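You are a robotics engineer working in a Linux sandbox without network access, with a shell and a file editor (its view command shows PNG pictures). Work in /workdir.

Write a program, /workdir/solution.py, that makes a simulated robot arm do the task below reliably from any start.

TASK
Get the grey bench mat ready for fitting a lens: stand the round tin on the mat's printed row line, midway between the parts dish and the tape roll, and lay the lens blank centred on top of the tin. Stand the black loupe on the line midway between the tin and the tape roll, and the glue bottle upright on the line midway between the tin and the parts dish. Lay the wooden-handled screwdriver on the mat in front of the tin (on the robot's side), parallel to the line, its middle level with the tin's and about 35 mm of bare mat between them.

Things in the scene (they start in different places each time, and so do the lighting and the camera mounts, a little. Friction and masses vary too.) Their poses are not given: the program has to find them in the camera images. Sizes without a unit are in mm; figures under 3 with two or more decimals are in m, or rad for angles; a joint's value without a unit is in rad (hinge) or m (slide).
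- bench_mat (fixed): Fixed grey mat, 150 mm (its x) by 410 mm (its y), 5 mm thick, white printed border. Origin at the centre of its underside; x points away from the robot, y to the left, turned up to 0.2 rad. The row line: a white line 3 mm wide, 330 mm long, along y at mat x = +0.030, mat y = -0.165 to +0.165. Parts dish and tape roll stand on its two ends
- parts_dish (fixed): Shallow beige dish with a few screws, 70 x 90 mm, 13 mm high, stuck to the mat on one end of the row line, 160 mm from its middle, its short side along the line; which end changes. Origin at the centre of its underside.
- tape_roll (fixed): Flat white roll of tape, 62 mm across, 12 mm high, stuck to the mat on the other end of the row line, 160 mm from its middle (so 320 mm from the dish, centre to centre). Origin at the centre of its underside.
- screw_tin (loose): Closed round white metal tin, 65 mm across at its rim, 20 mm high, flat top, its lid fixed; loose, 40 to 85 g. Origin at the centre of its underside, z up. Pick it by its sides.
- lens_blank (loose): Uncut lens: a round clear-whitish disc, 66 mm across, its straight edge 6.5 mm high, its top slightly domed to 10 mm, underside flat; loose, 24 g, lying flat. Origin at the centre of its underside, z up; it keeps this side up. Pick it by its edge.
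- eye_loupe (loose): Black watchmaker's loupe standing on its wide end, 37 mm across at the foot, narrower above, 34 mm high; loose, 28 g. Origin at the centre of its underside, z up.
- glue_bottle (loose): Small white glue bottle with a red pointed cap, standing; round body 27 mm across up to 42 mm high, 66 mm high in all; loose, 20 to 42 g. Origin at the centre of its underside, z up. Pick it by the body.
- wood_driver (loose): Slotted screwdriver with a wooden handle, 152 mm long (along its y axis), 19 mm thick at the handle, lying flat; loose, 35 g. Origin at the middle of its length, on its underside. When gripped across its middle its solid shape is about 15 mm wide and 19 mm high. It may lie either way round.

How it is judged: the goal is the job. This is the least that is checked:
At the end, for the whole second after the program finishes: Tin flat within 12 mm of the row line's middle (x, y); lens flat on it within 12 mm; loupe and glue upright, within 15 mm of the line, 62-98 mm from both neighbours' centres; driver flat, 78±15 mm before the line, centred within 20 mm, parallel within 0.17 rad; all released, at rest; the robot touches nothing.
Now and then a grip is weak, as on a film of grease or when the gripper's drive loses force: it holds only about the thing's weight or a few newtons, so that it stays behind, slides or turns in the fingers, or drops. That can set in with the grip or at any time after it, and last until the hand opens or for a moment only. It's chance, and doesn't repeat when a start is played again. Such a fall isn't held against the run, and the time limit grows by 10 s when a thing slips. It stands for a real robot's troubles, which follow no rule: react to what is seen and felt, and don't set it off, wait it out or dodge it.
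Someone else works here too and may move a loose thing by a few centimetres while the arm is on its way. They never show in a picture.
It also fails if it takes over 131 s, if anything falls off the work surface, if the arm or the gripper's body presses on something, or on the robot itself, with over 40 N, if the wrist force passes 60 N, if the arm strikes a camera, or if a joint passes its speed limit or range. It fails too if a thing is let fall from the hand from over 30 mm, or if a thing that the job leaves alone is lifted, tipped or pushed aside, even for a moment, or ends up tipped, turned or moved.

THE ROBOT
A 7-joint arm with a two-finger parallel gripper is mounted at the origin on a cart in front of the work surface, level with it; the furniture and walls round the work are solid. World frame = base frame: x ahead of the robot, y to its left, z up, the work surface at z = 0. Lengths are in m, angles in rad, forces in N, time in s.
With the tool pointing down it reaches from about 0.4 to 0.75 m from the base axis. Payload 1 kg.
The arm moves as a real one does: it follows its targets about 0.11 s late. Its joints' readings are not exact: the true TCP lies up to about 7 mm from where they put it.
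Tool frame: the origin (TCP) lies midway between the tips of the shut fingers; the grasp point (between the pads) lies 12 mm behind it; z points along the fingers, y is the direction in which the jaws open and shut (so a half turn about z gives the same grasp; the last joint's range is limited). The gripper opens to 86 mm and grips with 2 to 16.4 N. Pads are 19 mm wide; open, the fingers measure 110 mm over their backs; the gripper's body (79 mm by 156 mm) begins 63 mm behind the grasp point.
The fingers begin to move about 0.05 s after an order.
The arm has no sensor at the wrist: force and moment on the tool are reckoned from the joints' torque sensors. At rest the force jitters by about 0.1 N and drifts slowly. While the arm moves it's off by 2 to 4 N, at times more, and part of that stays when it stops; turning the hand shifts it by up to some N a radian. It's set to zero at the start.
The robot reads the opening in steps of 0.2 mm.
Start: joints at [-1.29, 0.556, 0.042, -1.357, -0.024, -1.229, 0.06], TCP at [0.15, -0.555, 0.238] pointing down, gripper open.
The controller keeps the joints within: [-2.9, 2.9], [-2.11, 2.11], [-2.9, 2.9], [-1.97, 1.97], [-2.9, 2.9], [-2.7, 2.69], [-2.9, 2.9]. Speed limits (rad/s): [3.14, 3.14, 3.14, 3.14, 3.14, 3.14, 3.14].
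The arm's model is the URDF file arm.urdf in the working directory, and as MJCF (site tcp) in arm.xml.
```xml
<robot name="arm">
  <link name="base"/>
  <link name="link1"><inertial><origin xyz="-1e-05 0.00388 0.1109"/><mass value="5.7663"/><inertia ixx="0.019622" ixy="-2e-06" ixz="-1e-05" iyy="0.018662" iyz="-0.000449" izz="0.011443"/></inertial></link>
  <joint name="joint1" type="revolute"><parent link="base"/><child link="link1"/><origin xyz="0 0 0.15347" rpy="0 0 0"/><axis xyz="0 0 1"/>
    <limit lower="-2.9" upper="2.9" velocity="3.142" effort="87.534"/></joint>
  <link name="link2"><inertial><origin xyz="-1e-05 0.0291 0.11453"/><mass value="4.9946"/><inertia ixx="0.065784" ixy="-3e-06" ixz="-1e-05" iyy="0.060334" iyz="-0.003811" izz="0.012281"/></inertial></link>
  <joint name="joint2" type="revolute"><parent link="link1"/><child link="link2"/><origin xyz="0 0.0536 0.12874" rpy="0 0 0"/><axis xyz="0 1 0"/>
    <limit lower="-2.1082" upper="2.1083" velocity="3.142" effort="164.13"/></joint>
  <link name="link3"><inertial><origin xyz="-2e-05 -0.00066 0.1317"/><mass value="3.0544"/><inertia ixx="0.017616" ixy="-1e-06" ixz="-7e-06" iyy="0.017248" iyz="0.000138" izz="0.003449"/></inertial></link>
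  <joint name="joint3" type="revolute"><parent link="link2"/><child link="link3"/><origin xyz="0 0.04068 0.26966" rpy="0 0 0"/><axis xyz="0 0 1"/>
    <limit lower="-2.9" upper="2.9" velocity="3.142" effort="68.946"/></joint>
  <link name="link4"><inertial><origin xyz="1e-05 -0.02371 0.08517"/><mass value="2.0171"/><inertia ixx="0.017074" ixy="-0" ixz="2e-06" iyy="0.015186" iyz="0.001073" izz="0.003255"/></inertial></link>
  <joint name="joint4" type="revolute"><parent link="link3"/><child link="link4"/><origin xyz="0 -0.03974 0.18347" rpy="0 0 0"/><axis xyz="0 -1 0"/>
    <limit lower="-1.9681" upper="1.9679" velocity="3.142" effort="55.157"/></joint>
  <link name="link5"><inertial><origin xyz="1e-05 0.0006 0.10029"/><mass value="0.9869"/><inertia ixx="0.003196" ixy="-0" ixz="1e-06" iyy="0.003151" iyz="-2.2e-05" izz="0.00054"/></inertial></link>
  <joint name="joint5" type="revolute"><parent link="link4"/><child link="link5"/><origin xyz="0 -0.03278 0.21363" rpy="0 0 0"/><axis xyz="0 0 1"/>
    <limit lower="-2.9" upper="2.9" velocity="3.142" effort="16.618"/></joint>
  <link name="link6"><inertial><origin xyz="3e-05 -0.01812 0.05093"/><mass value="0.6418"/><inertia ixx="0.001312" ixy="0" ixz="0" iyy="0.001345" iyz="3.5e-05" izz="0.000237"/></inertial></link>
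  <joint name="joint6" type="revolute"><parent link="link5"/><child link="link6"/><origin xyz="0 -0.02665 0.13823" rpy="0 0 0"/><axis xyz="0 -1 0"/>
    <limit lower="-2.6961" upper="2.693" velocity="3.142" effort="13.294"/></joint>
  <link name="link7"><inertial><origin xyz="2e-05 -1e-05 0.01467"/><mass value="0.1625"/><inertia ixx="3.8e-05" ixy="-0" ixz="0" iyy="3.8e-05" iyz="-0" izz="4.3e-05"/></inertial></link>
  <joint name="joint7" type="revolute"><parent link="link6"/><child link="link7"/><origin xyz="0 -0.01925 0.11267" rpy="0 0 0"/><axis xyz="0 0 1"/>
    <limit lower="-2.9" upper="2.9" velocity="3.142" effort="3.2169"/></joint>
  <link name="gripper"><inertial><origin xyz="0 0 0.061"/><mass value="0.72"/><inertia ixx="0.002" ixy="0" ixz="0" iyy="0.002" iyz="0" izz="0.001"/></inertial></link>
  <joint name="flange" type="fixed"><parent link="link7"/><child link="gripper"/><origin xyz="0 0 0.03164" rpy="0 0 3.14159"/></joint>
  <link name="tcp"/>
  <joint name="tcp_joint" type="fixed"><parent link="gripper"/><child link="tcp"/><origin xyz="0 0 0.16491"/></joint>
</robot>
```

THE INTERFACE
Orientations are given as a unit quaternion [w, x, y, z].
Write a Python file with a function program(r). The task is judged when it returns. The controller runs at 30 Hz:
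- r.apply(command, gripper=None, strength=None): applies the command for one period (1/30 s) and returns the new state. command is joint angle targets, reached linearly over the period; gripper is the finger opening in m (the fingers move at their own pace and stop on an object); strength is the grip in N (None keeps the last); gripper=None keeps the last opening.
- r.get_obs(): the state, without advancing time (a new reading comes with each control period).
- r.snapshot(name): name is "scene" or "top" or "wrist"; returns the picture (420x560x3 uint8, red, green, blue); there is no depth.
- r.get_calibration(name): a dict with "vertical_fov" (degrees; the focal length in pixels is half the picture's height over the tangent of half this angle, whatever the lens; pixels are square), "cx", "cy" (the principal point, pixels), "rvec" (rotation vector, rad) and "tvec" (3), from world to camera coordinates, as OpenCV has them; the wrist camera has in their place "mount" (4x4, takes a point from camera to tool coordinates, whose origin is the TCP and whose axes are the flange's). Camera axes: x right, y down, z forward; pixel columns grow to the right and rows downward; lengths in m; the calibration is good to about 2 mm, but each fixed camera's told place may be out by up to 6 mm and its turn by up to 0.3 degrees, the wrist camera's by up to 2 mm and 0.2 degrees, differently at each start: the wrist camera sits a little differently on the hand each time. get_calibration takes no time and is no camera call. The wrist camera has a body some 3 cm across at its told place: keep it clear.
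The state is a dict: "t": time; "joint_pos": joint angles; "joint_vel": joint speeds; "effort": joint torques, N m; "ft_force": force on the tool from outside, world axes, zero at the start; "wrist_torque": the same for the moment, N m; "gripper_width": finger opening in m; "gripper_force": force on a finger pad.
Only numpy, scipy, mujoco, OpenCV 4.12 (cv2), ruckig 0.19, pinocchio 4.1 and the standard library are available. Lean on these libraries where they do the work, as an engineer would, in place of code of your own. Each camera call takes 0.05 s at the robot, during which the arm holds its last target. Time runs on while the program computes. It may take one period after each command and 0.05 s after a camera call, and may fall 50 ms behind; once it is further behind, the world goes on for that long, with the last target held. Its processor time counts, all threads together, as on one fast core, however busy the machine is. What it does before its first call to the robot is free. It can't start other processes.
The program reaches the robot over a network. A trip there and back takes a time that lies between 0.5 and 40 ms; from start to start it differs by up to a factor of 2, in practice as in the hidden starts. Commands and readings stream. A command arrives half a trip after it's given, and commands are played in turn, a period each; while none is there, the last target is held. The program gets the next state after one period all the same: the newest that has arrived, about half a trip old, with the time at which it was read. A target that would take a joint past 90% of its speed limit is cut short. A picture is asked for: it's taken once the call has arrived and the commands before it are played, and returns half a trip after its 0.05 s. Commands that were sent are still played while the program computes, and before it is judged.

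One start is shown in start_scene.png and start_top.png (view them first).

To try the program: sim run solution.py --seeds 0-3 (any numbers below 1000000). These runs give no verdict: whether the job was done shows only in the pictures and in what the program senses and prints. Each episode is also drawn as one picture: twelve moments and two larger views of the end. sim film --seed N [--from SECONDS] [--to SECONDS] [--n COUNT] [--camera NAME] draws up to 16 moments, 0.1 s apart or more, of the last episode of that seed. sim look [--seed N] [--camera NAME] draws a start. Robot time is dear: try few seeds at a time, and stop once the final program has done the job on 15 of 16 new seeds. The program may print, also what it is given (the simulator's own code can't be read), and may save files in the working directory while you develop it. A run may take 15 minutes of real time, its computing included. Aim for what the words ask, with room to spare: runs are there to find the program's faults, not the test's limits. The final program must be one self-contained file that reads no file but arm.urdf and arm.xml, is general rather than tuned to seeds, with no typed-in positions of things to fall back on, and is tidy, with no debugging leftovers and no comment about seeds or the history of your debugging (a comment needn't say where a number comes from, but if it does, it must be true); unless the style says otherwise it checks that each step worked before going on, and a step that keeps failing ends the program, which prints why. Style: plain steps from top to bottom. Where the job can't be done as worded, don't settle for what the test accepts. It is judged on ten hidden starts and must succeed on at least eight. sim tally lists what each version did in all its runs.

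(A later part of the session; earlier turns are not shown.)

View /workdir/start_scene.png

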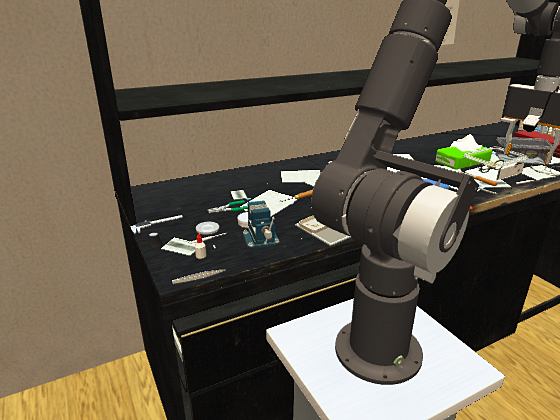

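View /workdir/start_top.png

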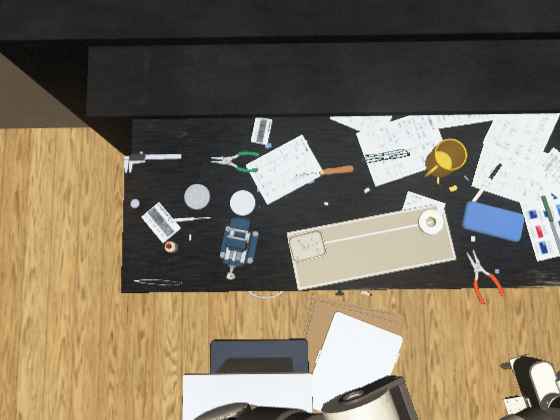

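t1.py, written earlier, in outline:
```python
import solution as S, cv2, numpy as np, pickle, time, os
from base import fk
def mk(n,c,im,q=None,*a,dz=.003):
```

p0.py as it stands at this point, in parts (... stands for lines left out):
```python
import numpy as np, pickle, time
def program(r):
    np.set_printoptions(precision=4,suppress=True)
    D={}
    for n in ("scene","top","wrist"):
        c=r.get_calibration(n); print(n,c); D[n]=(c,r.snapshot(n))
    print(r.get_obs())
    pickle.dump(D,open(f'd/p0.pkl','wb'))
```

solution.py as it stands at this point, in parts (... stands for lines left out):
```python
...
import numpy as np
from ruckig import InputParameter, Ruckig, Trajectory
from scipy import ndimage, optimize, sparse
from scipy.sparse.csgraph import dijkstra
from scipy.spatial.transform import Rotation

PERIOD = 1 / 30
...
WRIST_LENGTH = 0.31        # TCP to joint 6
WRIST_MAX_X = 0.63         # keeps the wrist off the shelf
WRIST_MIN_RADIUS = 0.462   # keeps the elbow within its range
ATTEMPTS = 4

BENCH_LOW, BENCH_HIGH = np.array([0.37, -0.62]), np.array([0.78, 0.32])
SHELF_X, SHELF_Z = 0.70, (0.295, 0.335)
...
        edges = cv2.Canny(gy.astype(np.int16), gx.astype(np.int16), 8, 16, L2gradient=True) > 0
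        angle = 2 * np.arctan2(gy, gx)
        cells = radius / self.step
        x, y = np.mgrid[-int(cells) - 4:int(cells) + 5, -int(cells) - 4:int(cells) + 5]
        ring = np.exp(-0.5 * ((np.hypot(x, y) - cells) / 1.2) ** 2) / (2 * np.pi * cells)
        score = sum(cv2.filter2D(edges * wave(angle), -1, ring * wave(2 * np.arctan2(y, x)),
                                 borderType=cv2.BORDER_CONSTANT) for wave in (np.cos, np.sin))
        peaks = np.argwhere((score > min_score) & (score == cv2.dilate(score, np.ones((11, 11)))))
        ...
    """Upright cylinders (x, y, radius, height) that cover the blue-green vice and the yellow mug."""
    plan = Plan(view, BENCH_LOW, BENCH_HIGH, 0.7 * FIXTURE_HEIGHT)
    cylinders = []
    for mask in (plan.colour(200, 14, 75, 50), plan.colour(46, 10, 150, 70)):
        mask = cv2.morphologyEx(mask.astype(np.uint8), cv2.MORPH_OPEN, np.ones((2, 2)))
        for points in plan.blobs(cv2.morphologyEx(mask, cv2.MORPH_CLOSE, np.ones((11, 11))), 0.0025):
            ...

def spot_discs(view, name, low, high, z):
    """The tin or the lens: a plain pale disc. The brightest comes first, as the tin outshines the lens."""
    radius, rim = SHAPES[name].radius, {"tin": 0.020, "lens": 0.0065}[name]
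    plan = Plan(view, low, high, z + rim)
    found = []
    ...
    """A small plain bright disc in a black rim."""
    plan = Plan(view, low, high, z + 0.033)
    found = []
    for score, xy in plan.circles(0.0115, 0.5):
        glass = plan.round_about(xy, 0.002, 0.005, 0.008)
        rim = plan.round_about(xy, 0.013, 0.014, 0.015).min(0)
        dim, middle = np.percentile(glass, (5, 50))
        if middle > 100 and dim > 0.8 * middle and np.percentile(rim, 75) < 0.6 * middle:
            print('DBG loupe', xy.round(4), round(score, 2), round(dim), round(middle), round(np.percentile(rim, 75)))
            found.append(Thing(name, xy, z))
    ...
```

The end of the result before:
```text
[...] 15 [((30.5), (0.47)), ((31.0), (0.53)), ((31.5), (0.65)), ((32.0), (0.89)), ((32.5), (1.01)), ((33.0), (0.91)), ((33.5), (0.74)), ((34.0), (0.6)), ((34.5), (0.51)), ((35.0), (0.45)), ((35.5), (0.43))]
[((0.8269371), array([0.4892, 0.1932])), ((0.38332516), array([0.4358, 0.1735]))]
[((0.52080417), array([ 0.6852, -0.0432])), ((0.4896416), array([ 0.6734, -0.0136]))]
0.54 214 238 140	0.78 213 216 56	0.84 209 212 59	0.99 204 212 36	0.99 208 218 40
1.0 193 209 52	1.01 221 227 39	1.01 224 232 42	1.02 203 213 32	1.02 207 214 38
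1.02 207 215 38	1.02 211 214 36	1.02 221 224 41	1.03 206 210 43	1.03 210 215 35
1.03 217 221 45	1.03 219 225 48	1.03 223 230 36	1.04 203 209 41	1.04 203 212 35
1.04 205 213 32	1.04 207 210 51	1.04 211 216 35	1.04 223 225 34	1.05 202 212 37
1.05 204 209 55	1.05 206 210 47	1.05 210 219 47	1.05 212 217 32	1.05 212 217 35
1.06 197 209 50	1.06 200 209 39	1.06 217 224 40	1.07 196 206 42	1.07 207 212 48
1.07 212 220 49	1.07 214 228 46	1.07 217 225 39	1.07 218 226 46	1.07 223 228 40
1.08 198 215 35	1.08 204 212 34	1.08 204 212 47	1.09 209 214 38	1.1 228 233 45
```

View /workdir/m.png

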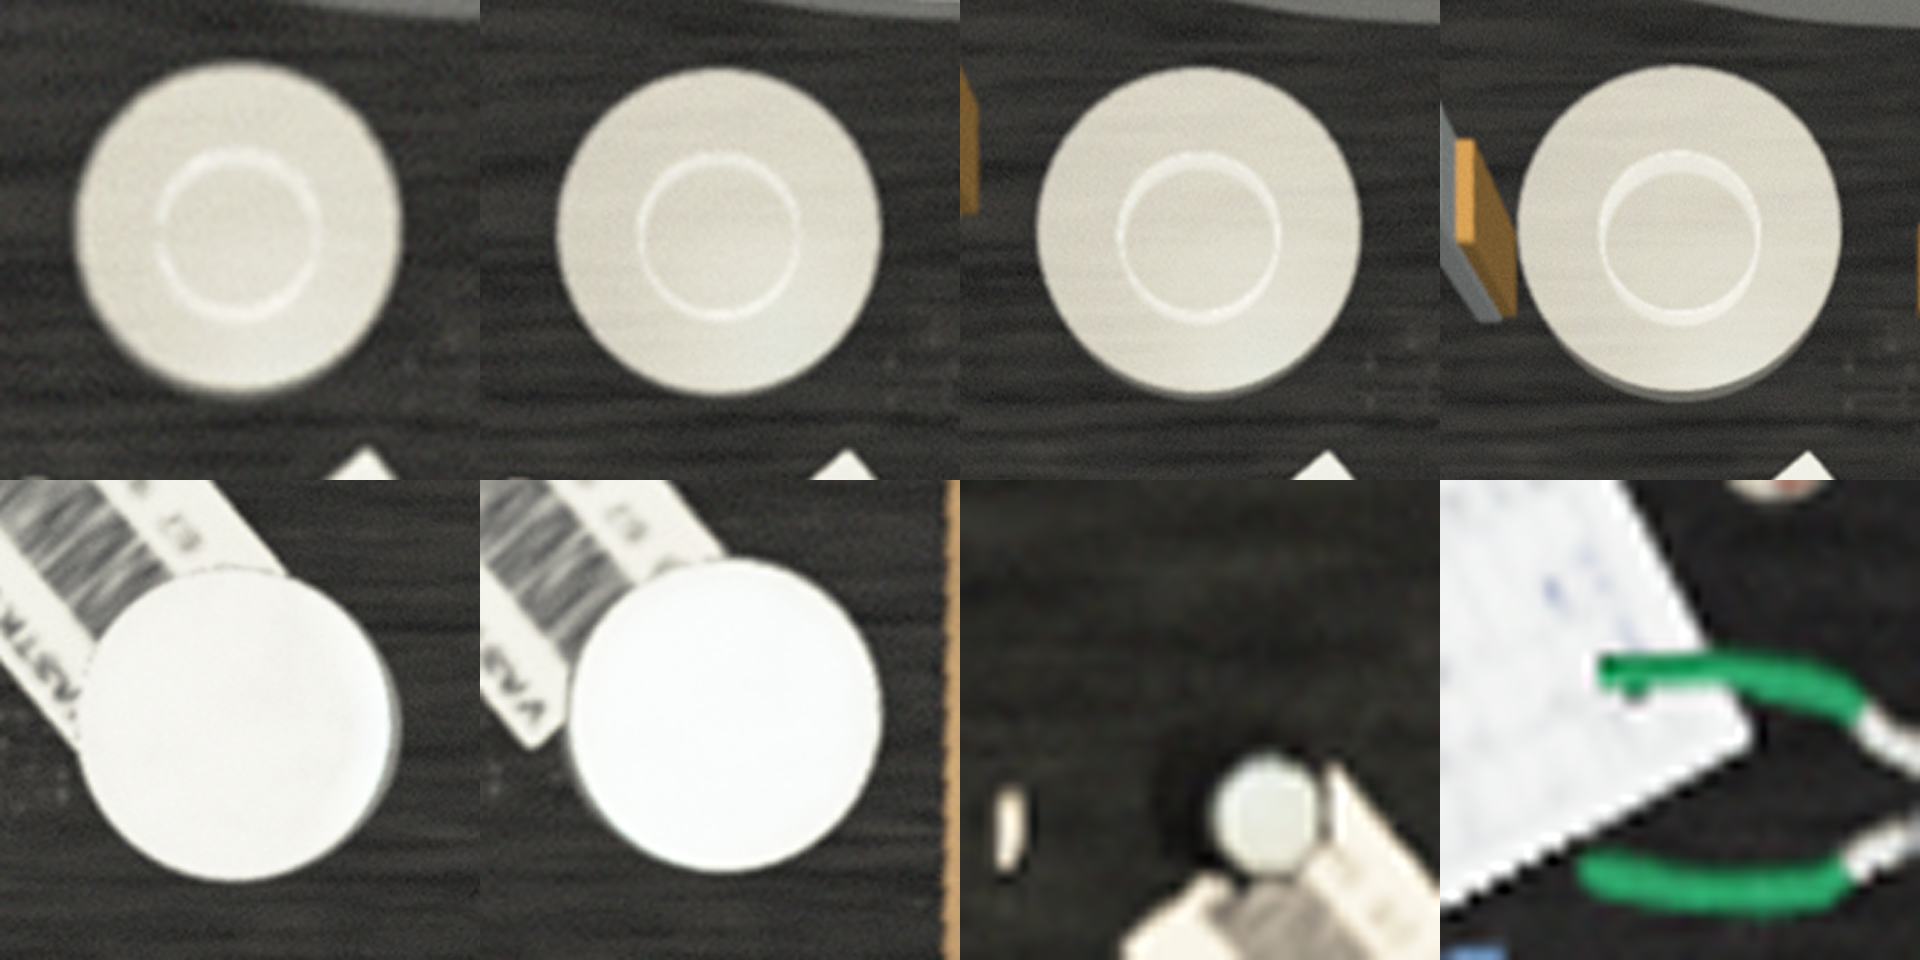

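```bash
cd /workdir; python3 - <<'E'
s=open('solution.py').read()
s=s.replace('''        x, y = np.mgrid[-int(cells) - 4:int(cells) + 5, -int(cells) - 4:int(cells) + 5]
        ring = np.exp(-0.5 * ((np.hypot(x, y) - cells) / 1.2) ** 2) / (2 * np.pi * cells)
''','''        blur = max(1.2, 0.001 / self.step)
        half = int(cells + 3 * blur)
        x, y = np.mgrid[-half:half + 1, -half:half + 1]
        ring = np.exp(-0.5 * ((np.hypot(x, y) - cells) / blur) ** 2) / (2 * np.pi * cells)
''')
s=s.replace("plan.colour(200, 14, 75, 50), plan.colour(46, 10, 150, 70)","plan.colour(195, 28, 65, 52), plan.colour(46, 10, 150, 70)")
s=s.replace('''radius, rim = SHAPES[name].radius, {"tin": 0.020, "lens": 0.0065}[name]''','''radius, rim = {"tin": (0.0325, 0.020), "lens": (0.0335, 0.0065)}[name]''')
s=s.replace("plan.circles(0.0115, 0.5)","plan.circles(0.0115, 0.58)").replace("np.percentile(rim, 75) <","np.percentile(rim, 30) <")
s+='''

class Bench:
    """What is known of the mat, the fixtures and the loose things."""

    def __init__(self, mat, fixtures):
        self.mat, self.fixtures, self.things = mat, fixtures, {}
        self.top_error = np.zeros(3)

    def correct(self, mat):
        """Takes the wrist camera's measure of the mat, and with it the top camera's error."""
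        shift = mat.xy - self.mat.xy
        self.mat = mat
        self.top_error[:2] -= shift
        self.fixtures[:, :2] += shift
        for thing in self.things.values():
            thing.xy = thing.xy + shift

    def lens_on_tin(self):
        return "lens" in self.things and self.things["lens"].z > 2 * MAT_HEIGHT

    def obstacles(self, name):
        """Upright cylinders (x, y, radius, height) for everything but the named thing."""
        side = self.mat.tape_side
        cylinders = [(*self.mat.world(LINE_X, side * LINE_END), 0.031, 0.017)]
        cylinders += [(*self.mat.world(LINE_X + x, y - side * LINE_END), 0.022, 0.018)
                      for x in (-0.017, 0.017) for y in (-0.027, 0, 0.027)]
        for thing in self.things.values():
            if thing.name == name or (self.lens_on_tin() and {name, thing.name} == {"tin", "lens"}):
                continue
            shape, points = thing.shape, [thing.xy]
            if thing.heading is not None:
                points = thing.xy + np.linspace(-0.45, 0.45, 9)[:, None] * shape.length * unit(thing.heading)
            cylinders += [(*xy, shape.radius, thing.z + shape.height) for xy in points]
        return np.vstack([self.fixtures, cylinders])

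    def goal(self, name):
        mat = self.mat
        if name == "lens":
            tin = self.things["tin"]
            return Thing(name, tin.xy, tin.z + tin.shape.height)
        if name == "driver":
            before = SHAPES["tin"].radius + DRIVER_GAP + SHAPES["driver"].radius
            return Thing(name, mat.world(LINE_X - before, 0), MAT_HEIGHT, mat.angle + np.pi / 2)
        along = {"tin": 0, "loupe": 0.5, "glue": -0.5}[name] * mat.tape_side * LINE_END
        return Thing(name, mat.world(LINE_X, along), MAT_HEIGHT)

    def in_place(self, name, tolerance=0.006):
        thing, goal = self.things[name], self.goal(name)
        if goal.heading is None:
            turned = thing.heading is not None
        else:
            turned = abs(np.sin(thing.heading - goal.heading)) > 0.07
        return not turned and distance(thing.xy, goal.xy) < tolerance and abs(thing.z - goal.z) < 0.003

    def see(self, view, name, near=None, reach=0.06):
        """Finds the thing in the view, near a place or anywhere; notes and returns it, or returns None."""
        margin = reach + (0.10 if name == "driver" else 0.04)
        low, high = (BENCH_LOW, BENCH_HIGH) if near is None else (near - margin, near + margin)
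        z = 0.0 if near is None else self.mat.ground(near)
        others = self.obstacles(name)
        found = [thing for thing in SPOTTERS[name](view, name, low, high, z)
                 if np.all(distance(others[:, :2], thing.xy) > 0.6 * others[:, 2] + 0.004)]
        if name == "lens" and near is not None:
            top = self.goal("lens")
            if distance(top.xy, near) < reach + 0.03:
                found = [t for t in spot_lens_on(view, top)] or found
        if near is not None:
            found = sorted((t for t in found if distance(t.xy, near) < reach), key=lambda t: distance(t.xy, near))
        if not found:
            return None
        thing = found[0]
        if thing.z == z:
            thing.z = self.mat.ground(thing.xy)
            thing.xy = view.at_height(thing.xy, z + thing.shape.height, thing.z + thing.shape.height)
        self.things[name] = thing
        return thing


def spot_lens_on(view, top):
    """The lens on the tin, told from the bare tin by the ring on its dome."""
    plan = Plan(view, top.xy - 0.07, top.xy + 0.07, top.z + 0.009)
    rings = plan.circles(0.016, 0.3)
    print('DBG ring', [(round(s, 2), xy.round(4)) for s, xy in rings[:2]])
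    return [Thing("lens", xy, top.z) for score, xy in rings[:1] if score > 0.5 and distance(xy, top.xy) < 0.033]


# ---------------------------------------------------------------- planning

def rotation(pose):
    lean = Rotation.from_rotvec([-pose[5], pose[4], 0])
    return (lean * Rotation.from_euler("ZX", [pose[3], np.pi])).as_matrix()


def needed_lean(xy):
    """The least lean that keeps the wrist off the shelf and within the elbow's range."""
    radius = np.linalg.norm(xy)
    outwards = max(WRIST_MIN_RADIUS - radius, 0) * xy / radius
    return (outwards - [max(xy[0] - WRIST_MAX_X, 0), 0]) / WRIST_LENGTH


def hand_points(opening):
    """Points on the fingers, the gripper's body, the camera and the wrist, in tool coordinates."""
    def grid(*axes):
        return np.stack(np.meshgrid(*axes), -1).reshape(-1, 3)

    fingers = np.outer([-1, 1], [opening / 2, opening / 2 + 0.012]).ravel()
    wrist = [(*0.045 * unit(a), -z) for a in np.arange(8) * np.pi / 4 for z in (0.2, 0.25, 0.3, 0.35)]
    return np.vstack([grid([-0.01, 0.01], fingers, [0, -0.025, -0.05]),
                      grid([-0.04, 0, 0.04], np.linspace(-0.078, 0.078, 9), [-0.075, -0.15]),
                      grid([0.06, 0.10], [-0.02, 0.02], [-0.125, -0.165]), wrist])


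def clearance(pose, points, obstacles):
    """The hand's least distance from the obstacles, the furniture and the arm's own limits."""
    turn = rotation(pose)
    x, y, z = (pose[:3] + points @ turn.T).T
    near = obstacles[distance(obstacles[:, :2], pose[:2]) < 0.3]
    aside = np.hypot(x[:, None] - near[:, 0], y[:, None] - near[:, 1]) - near[:, 2]
    things = np.maximum(aside, z[:, None] - near[:, 3]).min(initial=1)
    rise = TRAVEL_Z - pose[2]
    shelf = np.max([SHELF_X - x, SHELF_Z[0] - z - rise, z - SHELF_Z[1]], 0).min()
    wall = np.maximum(SHELF_X - x, SIDE_WALL_Y - y).min()
    stretch = distance(pose[:3] - WRIST_LENGTH * turn[:, 2], SHOULDER)
    in_reach = WRIST_MIN_RADIUS - 0.003 < stretch < WRIST_MAX_RADIUS
    in_reach &= abs(pose[3] - np.arctan2(pose[1], pose[0])) < MAX_TWIST
    return min(things, shelf, wall) if in_reach else -1.0


def best_pose(options, opening, obstacles):
    """Of the (pose, cost) options, the cheapest that leaves the hand room."""
    points = hand_points(opening)
    rated = [(pose, clearance(pose, points, obstacles), cost) for pose, cost in options]
    pose, room, _ = min(rated, key=lambda r: r[2] + 300 * max(0.018 - r[1], 0))
    print('DBG pose', pose.round(3), round(room, 4))
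    if room < -0.004:
        raise Failure(f"there is no room for the hand at {pose[:2].round(3)}")
    return pose


def grip_point(thing):
    along = 0 if thing.heading is None else thing.shape.grip_along * unit(thing.heading)
    return np.append(thing.xy + along, thing.z + thing.shape.grip_z)


def plan_grip(bench, thing, yaw_now):
    """A grip with the fingertips level and little turning; the hand may pitch away from an obstacle."""
    point, opening = grip_point(thing), thing.shape.opening
    yaws = np.arange(-3.2, 3.2, 0.16) if thing.heading is None else thing.heading + np.pi * np.arange(-2, 3)
    options = []
    for yaw in yaws:
        lean = needed_lean(point[:2])
        dip = abs(lean @ unit(yaw + np.pi / 2)) * opening / 2
        for pitch in (0, -0.15, 0.15):
            pose = np.r_[point + [0, 0, max(dip - 0.003, 0)], yaw, lean + pitch * unit(yaw)]
            options.append((pose, 0.25 * abs(yaw - yaw_now) + 4 * abs(pitch) + 500 * dip))
    return best_pose(options, opening, bench.obstacles(thing.name))


def plan_release(bench, thing, grip, goal):
    """The pose that puts the held thing at its goal, with the hand pitched as it was at the grip."""
    pitch = grip[4:] @ unit(grip[3])
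    if goal.heading is None:
        turns = np.arange(-3.2, 3.2, 0.16)
    else:
        turns = wrap(goal.heading - thing.heading + np.array([0, np.pi]))
    options = []
    for turn in turns:
        laid = goal if goal.heading is None else replace(goal, heading=thing.heading + turn)
        yaw = grip[3] + turn
        options.append((np.r_[grip_point(laid), yaw, pitch * unit(yaw)], 0.25 * abs(turn)))
    return best_pose(options, release_opening(thing), bench.obstacles(thing.name))


def release_opening(thing):
    return 2 * thing.shape.radius + 0.016


def plan_carry(bench, thing, start, end):
    """Poses along a level route that keeps away from what is tall and, less so, from what is low."""
    step = 0.01
    grid = np.stack(np.mgrid[BENCH_LOW[0]:BENCH_HIGH[0]:step, BENCH_LOW[1]:BENCH_HIGH[1]:step], -1)
    nodes = grid.reshape(-1, 2)
    obstacles = bench.obstacles(thing.name)
    gaps = distance(nodes[:, None], obstacles[:, :2]) - obstacles[:, 2] - thing.shape.radius
    tall = obstacles[:, 3] > CARRY_Z - 0.005
    room = gaps[:, tall].min(1, initial=1) - 0.014
    outside = np.max([nodes[:, 0] - WRIST_MAX_X, WRIST_MIN_RADIUS + 0.05 - distance(nodes, 0),
                      BENCH_LOW[0] + 0.06 - nodes[:, 0], nodes[:, 1] - BENCH_HIGH[1] + 0.06], 0)
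    cost = (1 + (np.maximum(0.03 - room, 0) / 0.007) ** 3 + 300 * np.maximum(outside, 0)
            + 2 * (gaps[:, ~tall].min(1) < 0.005))
    a, b = KDTree(nodes).query_pairs(2.3 * step, output_type="ndarray").T
    graph = sparse.coo_matrix((distance(nodes[a], nodes[b]) * (cost[a] + cost[b]), (a, b)), (len(nodes),) * 2)
    first, last = (distance(nodes, pose[:2]).argmin() for pose in (start, end))
    following = dijkstra(graph, directed=False, indices=last, return_predecessors=True)[1]
    route = [first]
    while route[-1] != last:
        route.append(following[route[-1]])
    route = route[1:-1]
    free = np.clip(room[route], 0.002, 0.02)
    share = (np.cumsum(free) - free / 2) / max(free.sum(), 1e-9)
    poses = start + share[:, None] * (end - start)
    poses[:, :2] = nodes[route]
    print('DBG carry room', round(room[route].min(initial=1), 3))
    return [*poses, end]


def at_z(pose, z):
    return np.r_[pose[:2], z, pose[3:]]


# ---------------------------------------------------------------- moving

class Arm:
    """Moves the hand through poses and reports what it feels."""

    def __init__(self, robot):
        self.model = mujoco.MjModel.from_xml_path("arm.xml")
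        self.data = mujoco.MjData(self.model)
        self.robot = robot
        self.state = robot.get_obs()
        self.joints = self.state["joint_pos"].copy()
        self.height_error = 0.0
        point, turn = self.forward(self.joints)
        self.pose = np.r_[point, np.arctan2(turn[1, 0], turn[0, 0]), 0, 0]
        self.home = self.pose.copy()
        self.opening = OPEN

    def forward(self, joints):
        self.data.qpos[:] = joints
        mujoco.mj_kinematics(self.model, self.data)
        return self.data.site_xpos[0] - [0, 0, self.height_error], self.data.site_xmat[0].reshape(3, 3).copy()

    def inverse(self, pose, joints):
        """Joint angles for a pose, with joint 3 left as it is."""
        joints, free, goal, jacobian = joints.copy(), [0, 1, 3, 4, 5, 6], rotation(pose), np.zeros((6, 7))
        for _ in range(20):
            point, turn = self.forward(joints)
            error = np.r_[pose[:3] - point, cv2.Rodrigues(goal @ turn.T)[0].ravel()]
            if np.abs(error).max() < 5e-5 and np.all(np.abs(joints) < self.model.jnt_range[:, 1] - 0.005):
                return joints
            mujoco.mj_comPos(self.model, self.data)
            mujoco.mj_jacSite(self.model, self.data, jacobian[:3], jacobian[3:], 0)
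            joints[free] += np.linalg.solve(jacobian[:, free], error)
        raise Failure(f"the arm can't reach {pose.round(3)}")

    @property
    def height(self):
        return self.forward(self.state["joint_pos"])[0][2]

    @property
    def width(self):
        return self.state["gripper_width"]

    def command(self, pose, joints):
        self.pose, self.joints = pose, joints
        self.state = self.robot.apply(joints, self.opening, GRIP_FORCE)

    def hold(self, seconds, until=lambda: False):
        for _ in range(round(seconds / PERIOD)):
            self.command(self.pose, self.joints)
            if until():
                break

    def settle(self):
        self.hold(0.1)
        self.hold(0.5, lambda: np.abs(self.state["joint_vel"]).max() < 0.02)

    def move(self, *poses, speed=0.4, acceleration=1.2, stop=lambda: False):
        """Runs through the poses with the corners rounded. Returns False if stop() ended it early."""
        corners = np.array([self.pose, *poses])
        lengths = np.r_[0, np.cumsum(distance(np.diff(corners, axis=0) * [1, 1, 1, 0.2, 0.3, 0.3], 0) + 1e-6)]
        marks = np.linspace(0, lengths[-1], int(lengths[-1] / 0.002) + 2)
        path = np.pad(interp1d(lengths, corners, axis=0)(marks), ((24, 24), (0, 0)), "reflect", reflect_type="odd")
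        path = interp1d(marks, ndimage.gaussian_filter1d(path, 6, axis=0)[24:-24], axis=0, fill_value="extrapolate")
        while True:
            timing, trajectory = InputParameter(1), Trajectory(1)
            timing.target_position, timing.max_velocity = [lengths[-1]], [speed]
            timing.max_acceleration, timing.max_jerk = [acceleration], [8 * acceleration]
            Ruckig(1).calculate(timing, trajectory)
            times = np.arange(PERIOD, trajectory.duration + PERIOD, PERIOD)
            steps, joints = path([trajectory.at_time(t)[0][0] for t in times]), [self.joints]
            for pose in steps:
                joints.append(self.inverse(pose, joints[-1]))
            if np.abs(np.diff(joints, axis=0)).max() < JOINT_SPEED * PERIOD:
                break
            speed *= 0.8
        force = self.state["ft_force"]
        for pose, target in zip(steps, joints[1:]):
            self.command(pose, target)
            if stop():
                return False
            if distance(self.state["ft_force"], force) > KNOCK_FORCE:
                self.command(pose, self.state["joint_pos"])
                raise Failure(f"the hand ran into something at {pose[:3].round(3)}")
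        return True

    def travel(self, pose):
        """Takes the empty hand up, over to the pose, and turns it only where the shelf is far."""
        way = [at_z(self.pose, max(self.pose[2], TRAVEL_Z)), pose]
        if abs(pose[3] - self.pose[3]) > 0.4:
            way[1:1] = [np.r_[min(p[0], SHELF_X - 0.12), p[1:]] for p in way]
        self.move(*way)

    def feel_down(self, pose, back_off=0.001):
        """Moves slowly down to the pose. If it meets something it eases off and returns the height of that."""
        self.settle()
        forces = []

        def touched():
            forces.append(self.state["ft_force"][2])
            return forces[-1] - np.median(forces[:-3] or forces[:1]) > TOUCH_FORCE

        if self.move(pose, speed=0.03, acceleration=0.3, stop=touched):
            self.hold(0.2, touched)
            if not touched():
                return None
        contact = self.height
        for rise, seconds in ((0.002, 0.2), (0, 0.1)):
            eased = at_z(self.pose, contact + back_off + rise)
            self.command(eased, self.inverse(eased, self.joints))
            self.hold(seconds, lambda: self.height > contact + 0.0003)
        return contact

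    def set_fingers(self, opening):
        """Opens or shuts the fingers and waits until they have stopped."""
        self.opening = opening
        self.hold(0.15)
        for _ in range(15):
            before = self.width
            self.hold(2 * PERIOD)
            if abs(self.width - before) < 0.0008:
                break

    def look(self):
        self.settle()
        image, calibration = self.robot.snapshot("wrist"), self.robot.get_calibration("wrist")
        self.state = self.robot.get_obs()
        point, turn = self.forward(self.state["joint_pos"])
        mount = np.asarray(calibration["mount"])
        return View(image, calibration, (turn @ mount[:3, :3]).T, point + turn @ mount[:3, 3])

    def look_from_top(self, error=0.0):
        image, calibration = self.robot.snapshot("top"), self.robot.get_calibration("top")
        turn = cv2.Rodrigues(np.asarray(calibration["rvec"]))[0]
        return View(image, calibration, turn, -turn.T @ calibration["tvec"] - error)


# ---------------------------------------------------------------- the steps

def survey(arm):
    """Finds the mat, the fixtures and the five loose things with the top camera."""
    view = arm.look_from_top()
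    bench = Bench(measure_mat(view, find_mat(view)), find_fixtures(view))
    for name in SPOTTERS:
        if bench.see(view, name) is None:
            raise Failure(f"the {name} isn't in the top camera's picture")
    return bench


def overlook_mat(arm, bench):
    arm.opening = OPEN
    arm.travel(np.r_[bench.mat.world(-0.02, 0), 0.2, bench.mat.angle, 0, 0])
    return arm.look()


def calibrate(arm, bench):
    """Measures the mat with the wrist camera, and its height with the fingertips."""
    view = overlook_mat(arm, bench)
    above = np.r_[bench.mat.xy, MAT_HEIGHT + 0.013, bench.mat.angle - 1.0, 0, 0]
    arm.move(above, speed=0.3)
    contact = arm.feel_down(at_z(above, MAT_HEIGHT - 0.012))
    if contact is None:
        raise Failure("the fingertips didn't find the mat")
    arm.height_error = contact - MAT_HEIGHT
    arm.pose[2] -= arm.height_error
    view.centre[2] -= arm.height_error
    mat = measure_mat(view, bench.mat)
    print('DBG calib', arm.height_error, mat.xy - bench.mat.xy)
    if distance(mat.xy, bench.mat.xy) > 0.03 or mat.tape_side != bench.mat.tape_side:
        raise Failure("the two cameras disagree about the mat")
    bench.correct(mat)


def search(arm, bench, name, near):
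    """Looks for a thing that isn't where it was thought to be: round about, then from the top."""
    arm.move(at_z(arm.pose, max(arm.pose[2], TRAVEL_Z)))
    arm.set_fingers(OPEN)
    if bench.see(arm.look(), name, near, 0.13) or bench.see(arm.look_from_top(bench.top_error), name):
        return
    arm.travel(np.r_[bench.mat.xy, 0.2, arm.home[3:]])
    arm.move(arm.home)
    if not bench.see(arm.look_from_top(bench.top_error), name):
        raise Failure(f"the {name} is nowhere to be seen")
    arm.move(np.r_[bench.mat.xy, 0.2, arm.home[3:]])


def approach(arm, bench, name):
    """Brings the hand to just above the thing, looking again until the thing is where it was aimed at."""
    for _ in range(5):
        thing = bench.things[name]
        grip = plan_grip(bench, thing, arm.pose[3])
        arm.opening = thing.shape.opening
        arm.travel(at_z(grip, TRAVEL_Z))
        for z, tolerance in ((thing.z + thing.shape.height + 0.018, 0.012), (None, 0.006)):
            seen = bench.see(arm.look(), name, thing.xy)
            if seen is None:
                search(arm, bench, name, thing.xy)
                break
            moved, thing = distance(seen.xy, thing.xy) > tolerance or seen.shape != thing.shape, seen
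            if moved:
                print('DBG moved', name)
                break
            grip[:2] = grip_point(thing)[:2]
            if thing.heading is not None:
                grip[3] += wrap(2 * (thing.heading - grip[3])) / 2
            if z is None:
                return thing, grip
            arm.move(at_z(grip, z), speed=0.25)
    raise Retry("it isn't seen in the same place twice")


def close_on(arm, thing, retreat):
    arm.set_fingers(0.0)
    print('DBG grip', thing.name, round(arm.width, 4), round(arm.height, 4))
    if not thing.shape.grip_width[0] < arm.width < thing.shape.grip_width[1]:
        width = arm.width
        arm.set_fingers(thing.shape.opening)
        arm.move(retreat)
        raise Retry(f"the fingers shut to {1000 * width:.0f} mm")


def pick_up(arm, thing, grip):
    """Feels its way down and grips. The lens is so low that its grip starts from a touch of the ground."""
    above = at_z(grip, TRAVEL_Z)
    arm.move(at_z(grip, arm.pose[2]))
    on_ground = thing.name == "lens" and thing.z <= MAT_HEIGHT
    contact = arm.feel_down(at_z(grip, grip[2] - 0.007 * on_ground))
    print('DBG contact', contact)
    if contact is not None and contact > grip[2] + 0.0045:
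        arm.move(above)
        raise Retry("the fingers met something on the way down")
    close_on(arm, thing, above)


def let_go(arm, thing, pose):
    """Lowers the held thing until it bears on something, releases it and rises."""
    contact = arm.feel_down(at_z(pose, pose[2] - 0.005), back_off=0.0003)
    print('DBG setdown', contact and round(contact - pose[2], 4))
    arm.set_fingers(release_opening(thing))
    arm.move(at_z(arm.pose, TRAVEL_Z), speed=0.3)


def carry(arm, bench, thing, grip, goal):
    """Takes the gripped thing to its goal and looks where it came to stand."""
    release, held = plan_release(bench, thing, grip, goal), arm.width
    z = max(CARRY_Z, goal.z + 0.012, thing.z + 0.012) + max(thing.shape.grip_z, 0.004)

    def slipped():
        return abs(arm.width - held) > 0.003

    way = plan_carry(bench, thing, at_z(grip, z), at_z(release, z))
    arrived = (arm.move(at_z(grip, z), speed=0.15, acceleration=0.8, stop=slipped)
               and arm.move(*way, speed=0.22, acceleration=0.6, stop=slipped))
    near = goal.xy
    if arrived:
        let_go(arm, thing, release)
    else:
        print(f"{arm.state['t']:.1f} s: the {thing.name} slipped")
        near = arm.pose[:2]
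        arm.hold(0.5, lambda: arm.width < 0.003)
        if arm.width > 0.003:
            let_go(arm, thing, at_z(arm.pose, bench.mat.ground(near) + thing.shape.grip_z))
        else:
            arm.move(at_z(arm.pose, TRAVEL_Z))
    arm.set_fingers(OPEN)
    if not bench.see(arm.look(), thing.name, near):
        search(arm, bench, thing.name, near)


def put_in_place(arm, bench, name):
    for _ in range(ATTEMPTS):
        if arm.state["t"] > LAST_START:
            raise Failure(f"there is no time left for the {name}")
        try:
            thing, grip = approach(arm, bench, name)
            pick_up(arm, thing, grip)
            carry(arm, bench, thing, grip, bench.goal(name))
        except Retry as reason:
            print(f"{arm.state['t']:.1f} s: the {name} needs another try: {reason}")
            continue
        miss = distance(bench.things[name].xy, bench.goal(name).xy)
        print(f"{arm.state['t']:.1f} s: the {name} is {1000 * miss:.1f} mm from its place")
        if bench.in_place(name):
            return
    raise Failure(f"the {name} isn't in place after {ATTEMPTS} attempts")


def misplaced(arm, bench):
    """Looks over the whole mat and names the things that aren't where they belong."""
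    view = overlook_mat(arm, bench)
    wrong = []
    for name in SPOTTERS:
        if name == "tin" and bench.lens_on_tin():
            continue
        if not bench.see(view, name, bench.things[name].xy) or not bench.in_place(name, 0.008):
            wrong.append(name)
        print('DBG final', name, (bench.things[name].xy - bench.goal(name).xy).round(4))
    return wrong


def program(r):
    arm = Arm(r)
    try:
        bench = survey(arm)
        calibrate(arm, bench)

        put_in_place(arm, bench, "driver")
        # Nearest first, so that none of them stands in the way of the next.
        for name in sorted(("tin", "loupe", "glue"), key=lambda n: distance(bench.things[n].xy, bench.mat.xy)):
            put_in_place(arm, bench, name)
        put_in_place(arm, bench, "lens")

        for name in misplaced(arm, bench):
            put_in_place(arm, bench, name)
        print(f"{arm.state['t']:.1f} s: the mat is ready")
    except Failure as reason:
        print(f"{arm.state['t']:.1f} s: stopped: {reason}")
'''
s=s.replace("from scipy.sparse.csgraph import dijkstra\n","from scipy.interpolate import interp1d\nfrom scipy.sparse.csgraph import dijkstra\nfrom scipy.spatial import KDTree\n")
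s=s.replace("ATTEMPTS = 4\n","""WRIST_MAX_RADIUS = 0.79
SHOULDER = (0, 0, 0.282)
MAX_TWIST = 2.6            # of the hand against the arm
JOINT_SPEED = 2.2
TOUCH_FORCE = 4.5
KNOCK_FORCE = 30.0
ATTEMPTS = 4
LAST_START = 120.0         # no attempt begins later than this
""")
open('solution.py','w').write(s)
E
cat > mk.py <<'E'
# wraps solution.py with a recorder for development runs
import sys
s=open('solution.py').read()
s+='''
import pickle as _p, time as _t
_prog=program; _views=[]; _log=[]
_look=Arm.look; _top=Arm.look_from_top; _cmd=Arm.command
def _rec(f):
    def g(self,*a):
        v=f(self,*a); _views.append((self.state['t'],v.image,v.focal,v.centre.copy(),v.matrix,self.pose.copy())); return v
    return g
Arm.look=_rec(_look); Arm.look_from_top=_rec(_top)
def _c(self,pose,j):
    _cmd(self,pose,j); s=self.state; _log.append(np.r_[s['t'],pose,self.height,s['ft_force'],s['gripper_width'],s['gripper_force'],self.opening])
Arm.command=_c
'''+(open(sys.argv[1]).read() if len(sys.argv)>1 else '')+'''
def program(r):
    key='%d'%(r.get_calibration('top')['cx']*1e5%1e6); print('key',key)
    try: _prog(r)
    finally: _p.dump((_views,np.array(_log)),open(f'd/r{key}.pkl','wb'))
'''
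open('dev.py','w').write(s)
E
cat > t4.py <<'E'
from t1 import *
import builtins
class A:
    def __init__(s,v):s.v=v
    def look_from_top(s):return s.v
pr=print;S.print=lambda *a:pr('   ',*a) if a[0] in('DBG pose','DBG carry room') else None
I=[]
for i,v in enumerate(tops()):
    b=S.survey(A(v));pr(i,len(b.fixtures),(abs(b.fixtures[:,1])<.1).sum())
    im=cv2.resize(v.image,None,fx=2,fy=2)
    def dot(xy,z,c,r=3): cv2.circle(im,tuple((v.project(np.r_[xy,z])*2+.5).round().astype(int)),r,c,-1)
    for f in b.fixtures: dot(f[:2],.07,(255,0,255),1)
    yaw=-1
    for n in ['driver']+sorted(("tin", "loupe", "glue"), key=lambda n: S.distance(b.things[n].xy, b.mat.xy))+['lens']:
        c=dict(driver=(0,255,0),glue=(0,255,255),loupe=(255,0,0),tin=(0,0,255),lens=(255,160,0))[n]
        t=time.process_time();th=b.things[n];g=S.plan_grip(b,th,yaw);go=b.goal(n);rl=S.plan_release(b,th,g,go);w=S.plan_carry(b,th,g,rl);yaw=rl[3]
        for p in w:dot(p[:2],.02,c,2)
        dot(th.xy,.02,c,5);b.things[n]=go
    I.append(cv2.resize(im[230:610,220:980],None,fx=.5,fy=.5,interpolation=cv2.INTER_AREA))
print(time.process_time()-t)
cv2.imwrite('m.png',np.vstack([np.hstack(I[k:k+5]) for k in range(0,40,5)])[...,::-1])
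E
python3 t4.py > o.txt; head -34 o.txt; tail -1 o.txt; grep pose o.txt | awk '$NF<0.014'; grep carry o.txt | awk '{print $NF}' | sort -n | head -20 | paste -s
```

View /workdir/m.png

```text
0 129 40
    DBG pose [ 0.664 -0.233  0.004 -1.483 -0.111 -0.   ] 0.0132
    DBG pose [ 0.438 -0.317  0.009 -1.769  0.002  0.01 ] 0.0664
    DBG carry room 0.171
    DBG pose [ 0.588  0.015  0.016 -0.32   0.142 -0.047] 0.0195
    DBG pose [ 0.502 -0.389  0.021 -1.76  -0.028 -0.147] 0.0212
    DBG carry room 0.038
    DBG pose [ 0.601  0.135  0.004 -1.76   0.     0.   ] 0.025
    DBG pose [ 0.534 -0.232  0.009 -1.76  -0.    -0.   ] 0.0291
    DBG carry room 0.041
    DBG pose [ 0.582  0.264  0.004 -1.76   0.     0.   ] 0.0343
    DBG pose [ 0.518 -0.311  0.009 -1.28   0.    -0.   ] 0.0165
    DBG carry room 0.019
    DBG pose [ 0.484 -0.483  0.006 -1.6    0.    -0.   ] 0.0014
    DBG pose [ 0.518 -0.311  0.026 -1.6   -0.    -0.   ] 0.0097
    DBG carry room 0.016
1 127 38
    DBG pose [ 0.661 -0.257  0.004 -1.463 -0.102 -0.   ] 0.0143
    DBG pose [ 0.441 -0.273  0.009 -1.395 -0.002  0.011] 0.0664
    DBG carry room 0.153
    DBG pose [ 0.603  0.001  0.004 -0.16  -0.148  0.024] 0.0188
    DBG pose [ 0.499 -0.159  0.009 -0.8   -0.105  0.108] 0.022
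    DBG carry room 0.031
    DBG pose [ 0.611  0.13   0.016 -1.12   0.     0.   ] 0.025
    DBG pose [ 0.527 -0.317  0.021 -1.28   0.    -0.   ] 0.0187
    DBG carry room 0.03
    DBG pose [ 0.482  0.174  0.004 -1.28   0.     0.   ] 0.029
    DBG pose [ 0.513 -0.238  0.009 -0.96   0.    -0.   ] 0.016
    DBG carry room 0.017
    DBG pose [ 0.545 -0.411  0.006 -1.44   0.    -0.   ] 0.0026
    DBG pose [ 0.513 -0.238  0.026 -1.44   0.    -0.   ] 0.0097
    DBG carry room 0.017
2 141 52
    DBG pose [ 0.656 -0.193  0.004 -1.415 -0.082 -0.   ] 0.0166
0.05134220000000056
    DBG pose [ 0.664 -0.233  0.004 -1.483 -0.111 -0.   ] 0.0132
    DBG pose [ 0.484 -0.483  0.006 -1.6    0.    -0.   ] 0.0014
    DBG pose [ 0.518 -0.311  0.026 -1.6   -0.    -0.   ] 0.0097
    DBG pose [ 0.545 -0.411  0.006 -1.44   0.    -0.   ] 0.0026
    DBG pose [ 0.513 -0.238  0.026 -1.44   0.    -0.   ] 0.0097
    DBG pose [ 0.503 -0.308  0.026  1.28   0.     0.   ] 0.0097
    DBG pose [ 0.501 -0.483  0.006 -1.6    0.    -0.   ] 0.0025
    DBG pose [ 0.496 -0.307  0.026 -1.6   -0.    -0.   ] 0.0097
    DBG pose [ 0.531 -0.289  0.026 -2.24  -0.02  -0.025] 0.0097
    DBG pose [ 0.662 -0.262  0.004 -1.593 -0.104 -0.   ] 0.0138
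    DBG pose [ 0.525 -0.259  0.026  0.32  -0.142 -0.047] 0.0097
    DBG pose [ 0.515 -0.3    0.026 -1.6   -0.    -0.   ] 0.0097
    DBG pose [ 0.517 -0.255  0.026 -1.28   0.    -0.   ] 0.0097
    DBG pose [ 0.506 -0.238  0.026 -0.96   0.    -0.   ] 0.0097
    DBG pose [ 0.528 -0.299  0.026  2.08  -0.     0.   ] 0.0097
    DBG pose [ 0.531 -0.316  0.026 -1.28   0.    -0.   ] 0.0097
    DBG pose [ 0.531 -0.12   0.006 -1.76   0.    -0.   ] 0.004
    DBG pose [ 0.498 -0.29   0.026 -1.76  -0.    -0.   ] 0.0097
    DBG pose [ 0.503 -0.248  0.026  2.08  -0.023  0.042] 0.0097
    DBG pose [ 0.528 -0.255  0.026  2.08  -0.009  0.016] 0.0097
    DBG pose [ 0.67  -0.203  0.004 -1.476 -0.128 -0.   ] 0.0114
    DBG pose [ 0.526 -0.293  0.026 -2.4   -0.025 -0.023] 0.0097
    DBG pose [ 0.606 -0.001  0.004 -0.96   0.086 -0.123] 0.0115
    DBG pose [ 0.521 -0.258  0.026 -1.76  -0.    -0.   ] 0.0097
    DBG pose [ 0.507 -0.467  0.006 -1.6    0.    -0.   ] 0.0012
    DBG pose [ 0.515 -0.292  0.026 -1.6   -0.    -0.   ] 0.0097
    DBG pose [ 0.527 -0.316  0.026 -1.6   -0.    -0.   ] 0.0097
    DBG pose [ 0.58  -0.003  0.004 -0.32   0.142 -0.047] 0.0106
    DBG pose [ 0.508 -0.269  0.026 -1.6   -0.    -0.   ] 0.0097
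    DBG pose [ 0.595 -0.001  0.004 -0.48   0.133 -0.069] 0.0129
    DBG pose [ 0.51  -0.251  0.026 -1.28   0.    -0.   ] 0.0097
    DBG pose [ 0.504 -0.288  0.026 -1.6   -0.    -0.   ] 0.0097
    DBG pose [ 0.524 -0.28   0.026 -1.6   -0.    -0.   ] 0.0097
    DBG pose [ 0.662 -0.231  0.004 -1.489 -0.104 -0.   ] 0.0139
    DBG pose [ 0.508 -0.309  0.026 -1.44   0.    -0.   ] 0.0097
    DBG pose [ 0.669 -0.191  0.004 -1.432 -0.127 -0.   ] 0.0118
    DBG pose [0.576 0.009 0.001 0.    0.15  0.   ] 0.0136
    DBG pose [ 0.521 -0.277  0.026 -0.16   0.148 -0.024] 0.0097
    DBG pose [ 0.505 -0.467  0.006 -1.6    0.    -0.   ] 0.0023
    DBG pose [ 0.506 -0.291  0.026 -1.6   -0.    -0.   ] 0.0097
    DBG pose [ 0.49  -0.507  0.006 -1.28  -0.043  0.144] -0.0011
    DBG pose [ 0.5   -0.332  0.026 -1.28  -0.043  0.144] 0.0097
    DBG pose [ 0.513 -0.306  0.026 -0.32   0.142 -0.047] 0.0097
    DBG pose [ 0.521 -0.304  0.026 -2.4   -0.025 -0.023] 0.0097
    DBG pose [ 0.666 -0.188  0.004 -1.628 -0.115 -0.   ] 0.0127
    DBG pose [ 0.497 -0.427  0.006 -1.76   0.    -0.   ] 0.0017
    DBG pose [ 0.527 -0.257  0.026 -1.76  -0.    -0.   ] 0.0097
    DBG pose [ 0.495 -0.287  0.026  1.44   0.     0.   ] 0.0097
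    DBG pose [ 0.502 -0.29   0.026 -1.12   0.    -0.   ] 0.0097
    DBG pose [ 0.529 -0.325  0.026  1.6   -0.     0.   ] 0.0097
    DBG pose [ 0.513 -0.136  0.006 -1.6    0.    -0.   ] 0.001
    DBG pose [ 0.499 -0.281  0.026 -1.6   -0.    -0.   ] 0.0097
    DBG pose [ 0.663 -0.198  0.004 -1.659 -0.108 -0.   ] 0.0135
    DBG pose [ 0.511 -0.281  0.026 -1.6   -0.    -0.   ] 0.0097
    DBG pose [ 0.494 -0.249  0.026 -1.44   0.    -0.   ] 0.0097
    DBG pose [ 0.506 -0.282  0.026 -1.28   0.    -0.   ] 0.0097
    DBG pose [ 0.5   -0.294  0.026 -1.6   -0.    -0.   ] 0.0097
    DBG pose [ 0.573 -0.006  0.016 -0.32   0.142 -0.047] 0.011
    DBG pose [ 0.521 -0.268  0.026 -1.12   0.    -0.   ] 0.0097
    DBG pose [ 0.512 -0.305  0.026 -1.44   0.    -0.   ] 0.0097
    DBG pose [ 0.513 -0.283  0.026  1.92  -0.     0.   ] 0.0097
-0.009	0.007	0.008	0.008	0.009	0.01	0.011	0.014	0.014	0.014	0.015	0.015	0.015	0.015	0.015	0.016	0.016	0.016	0.016	0.016
```

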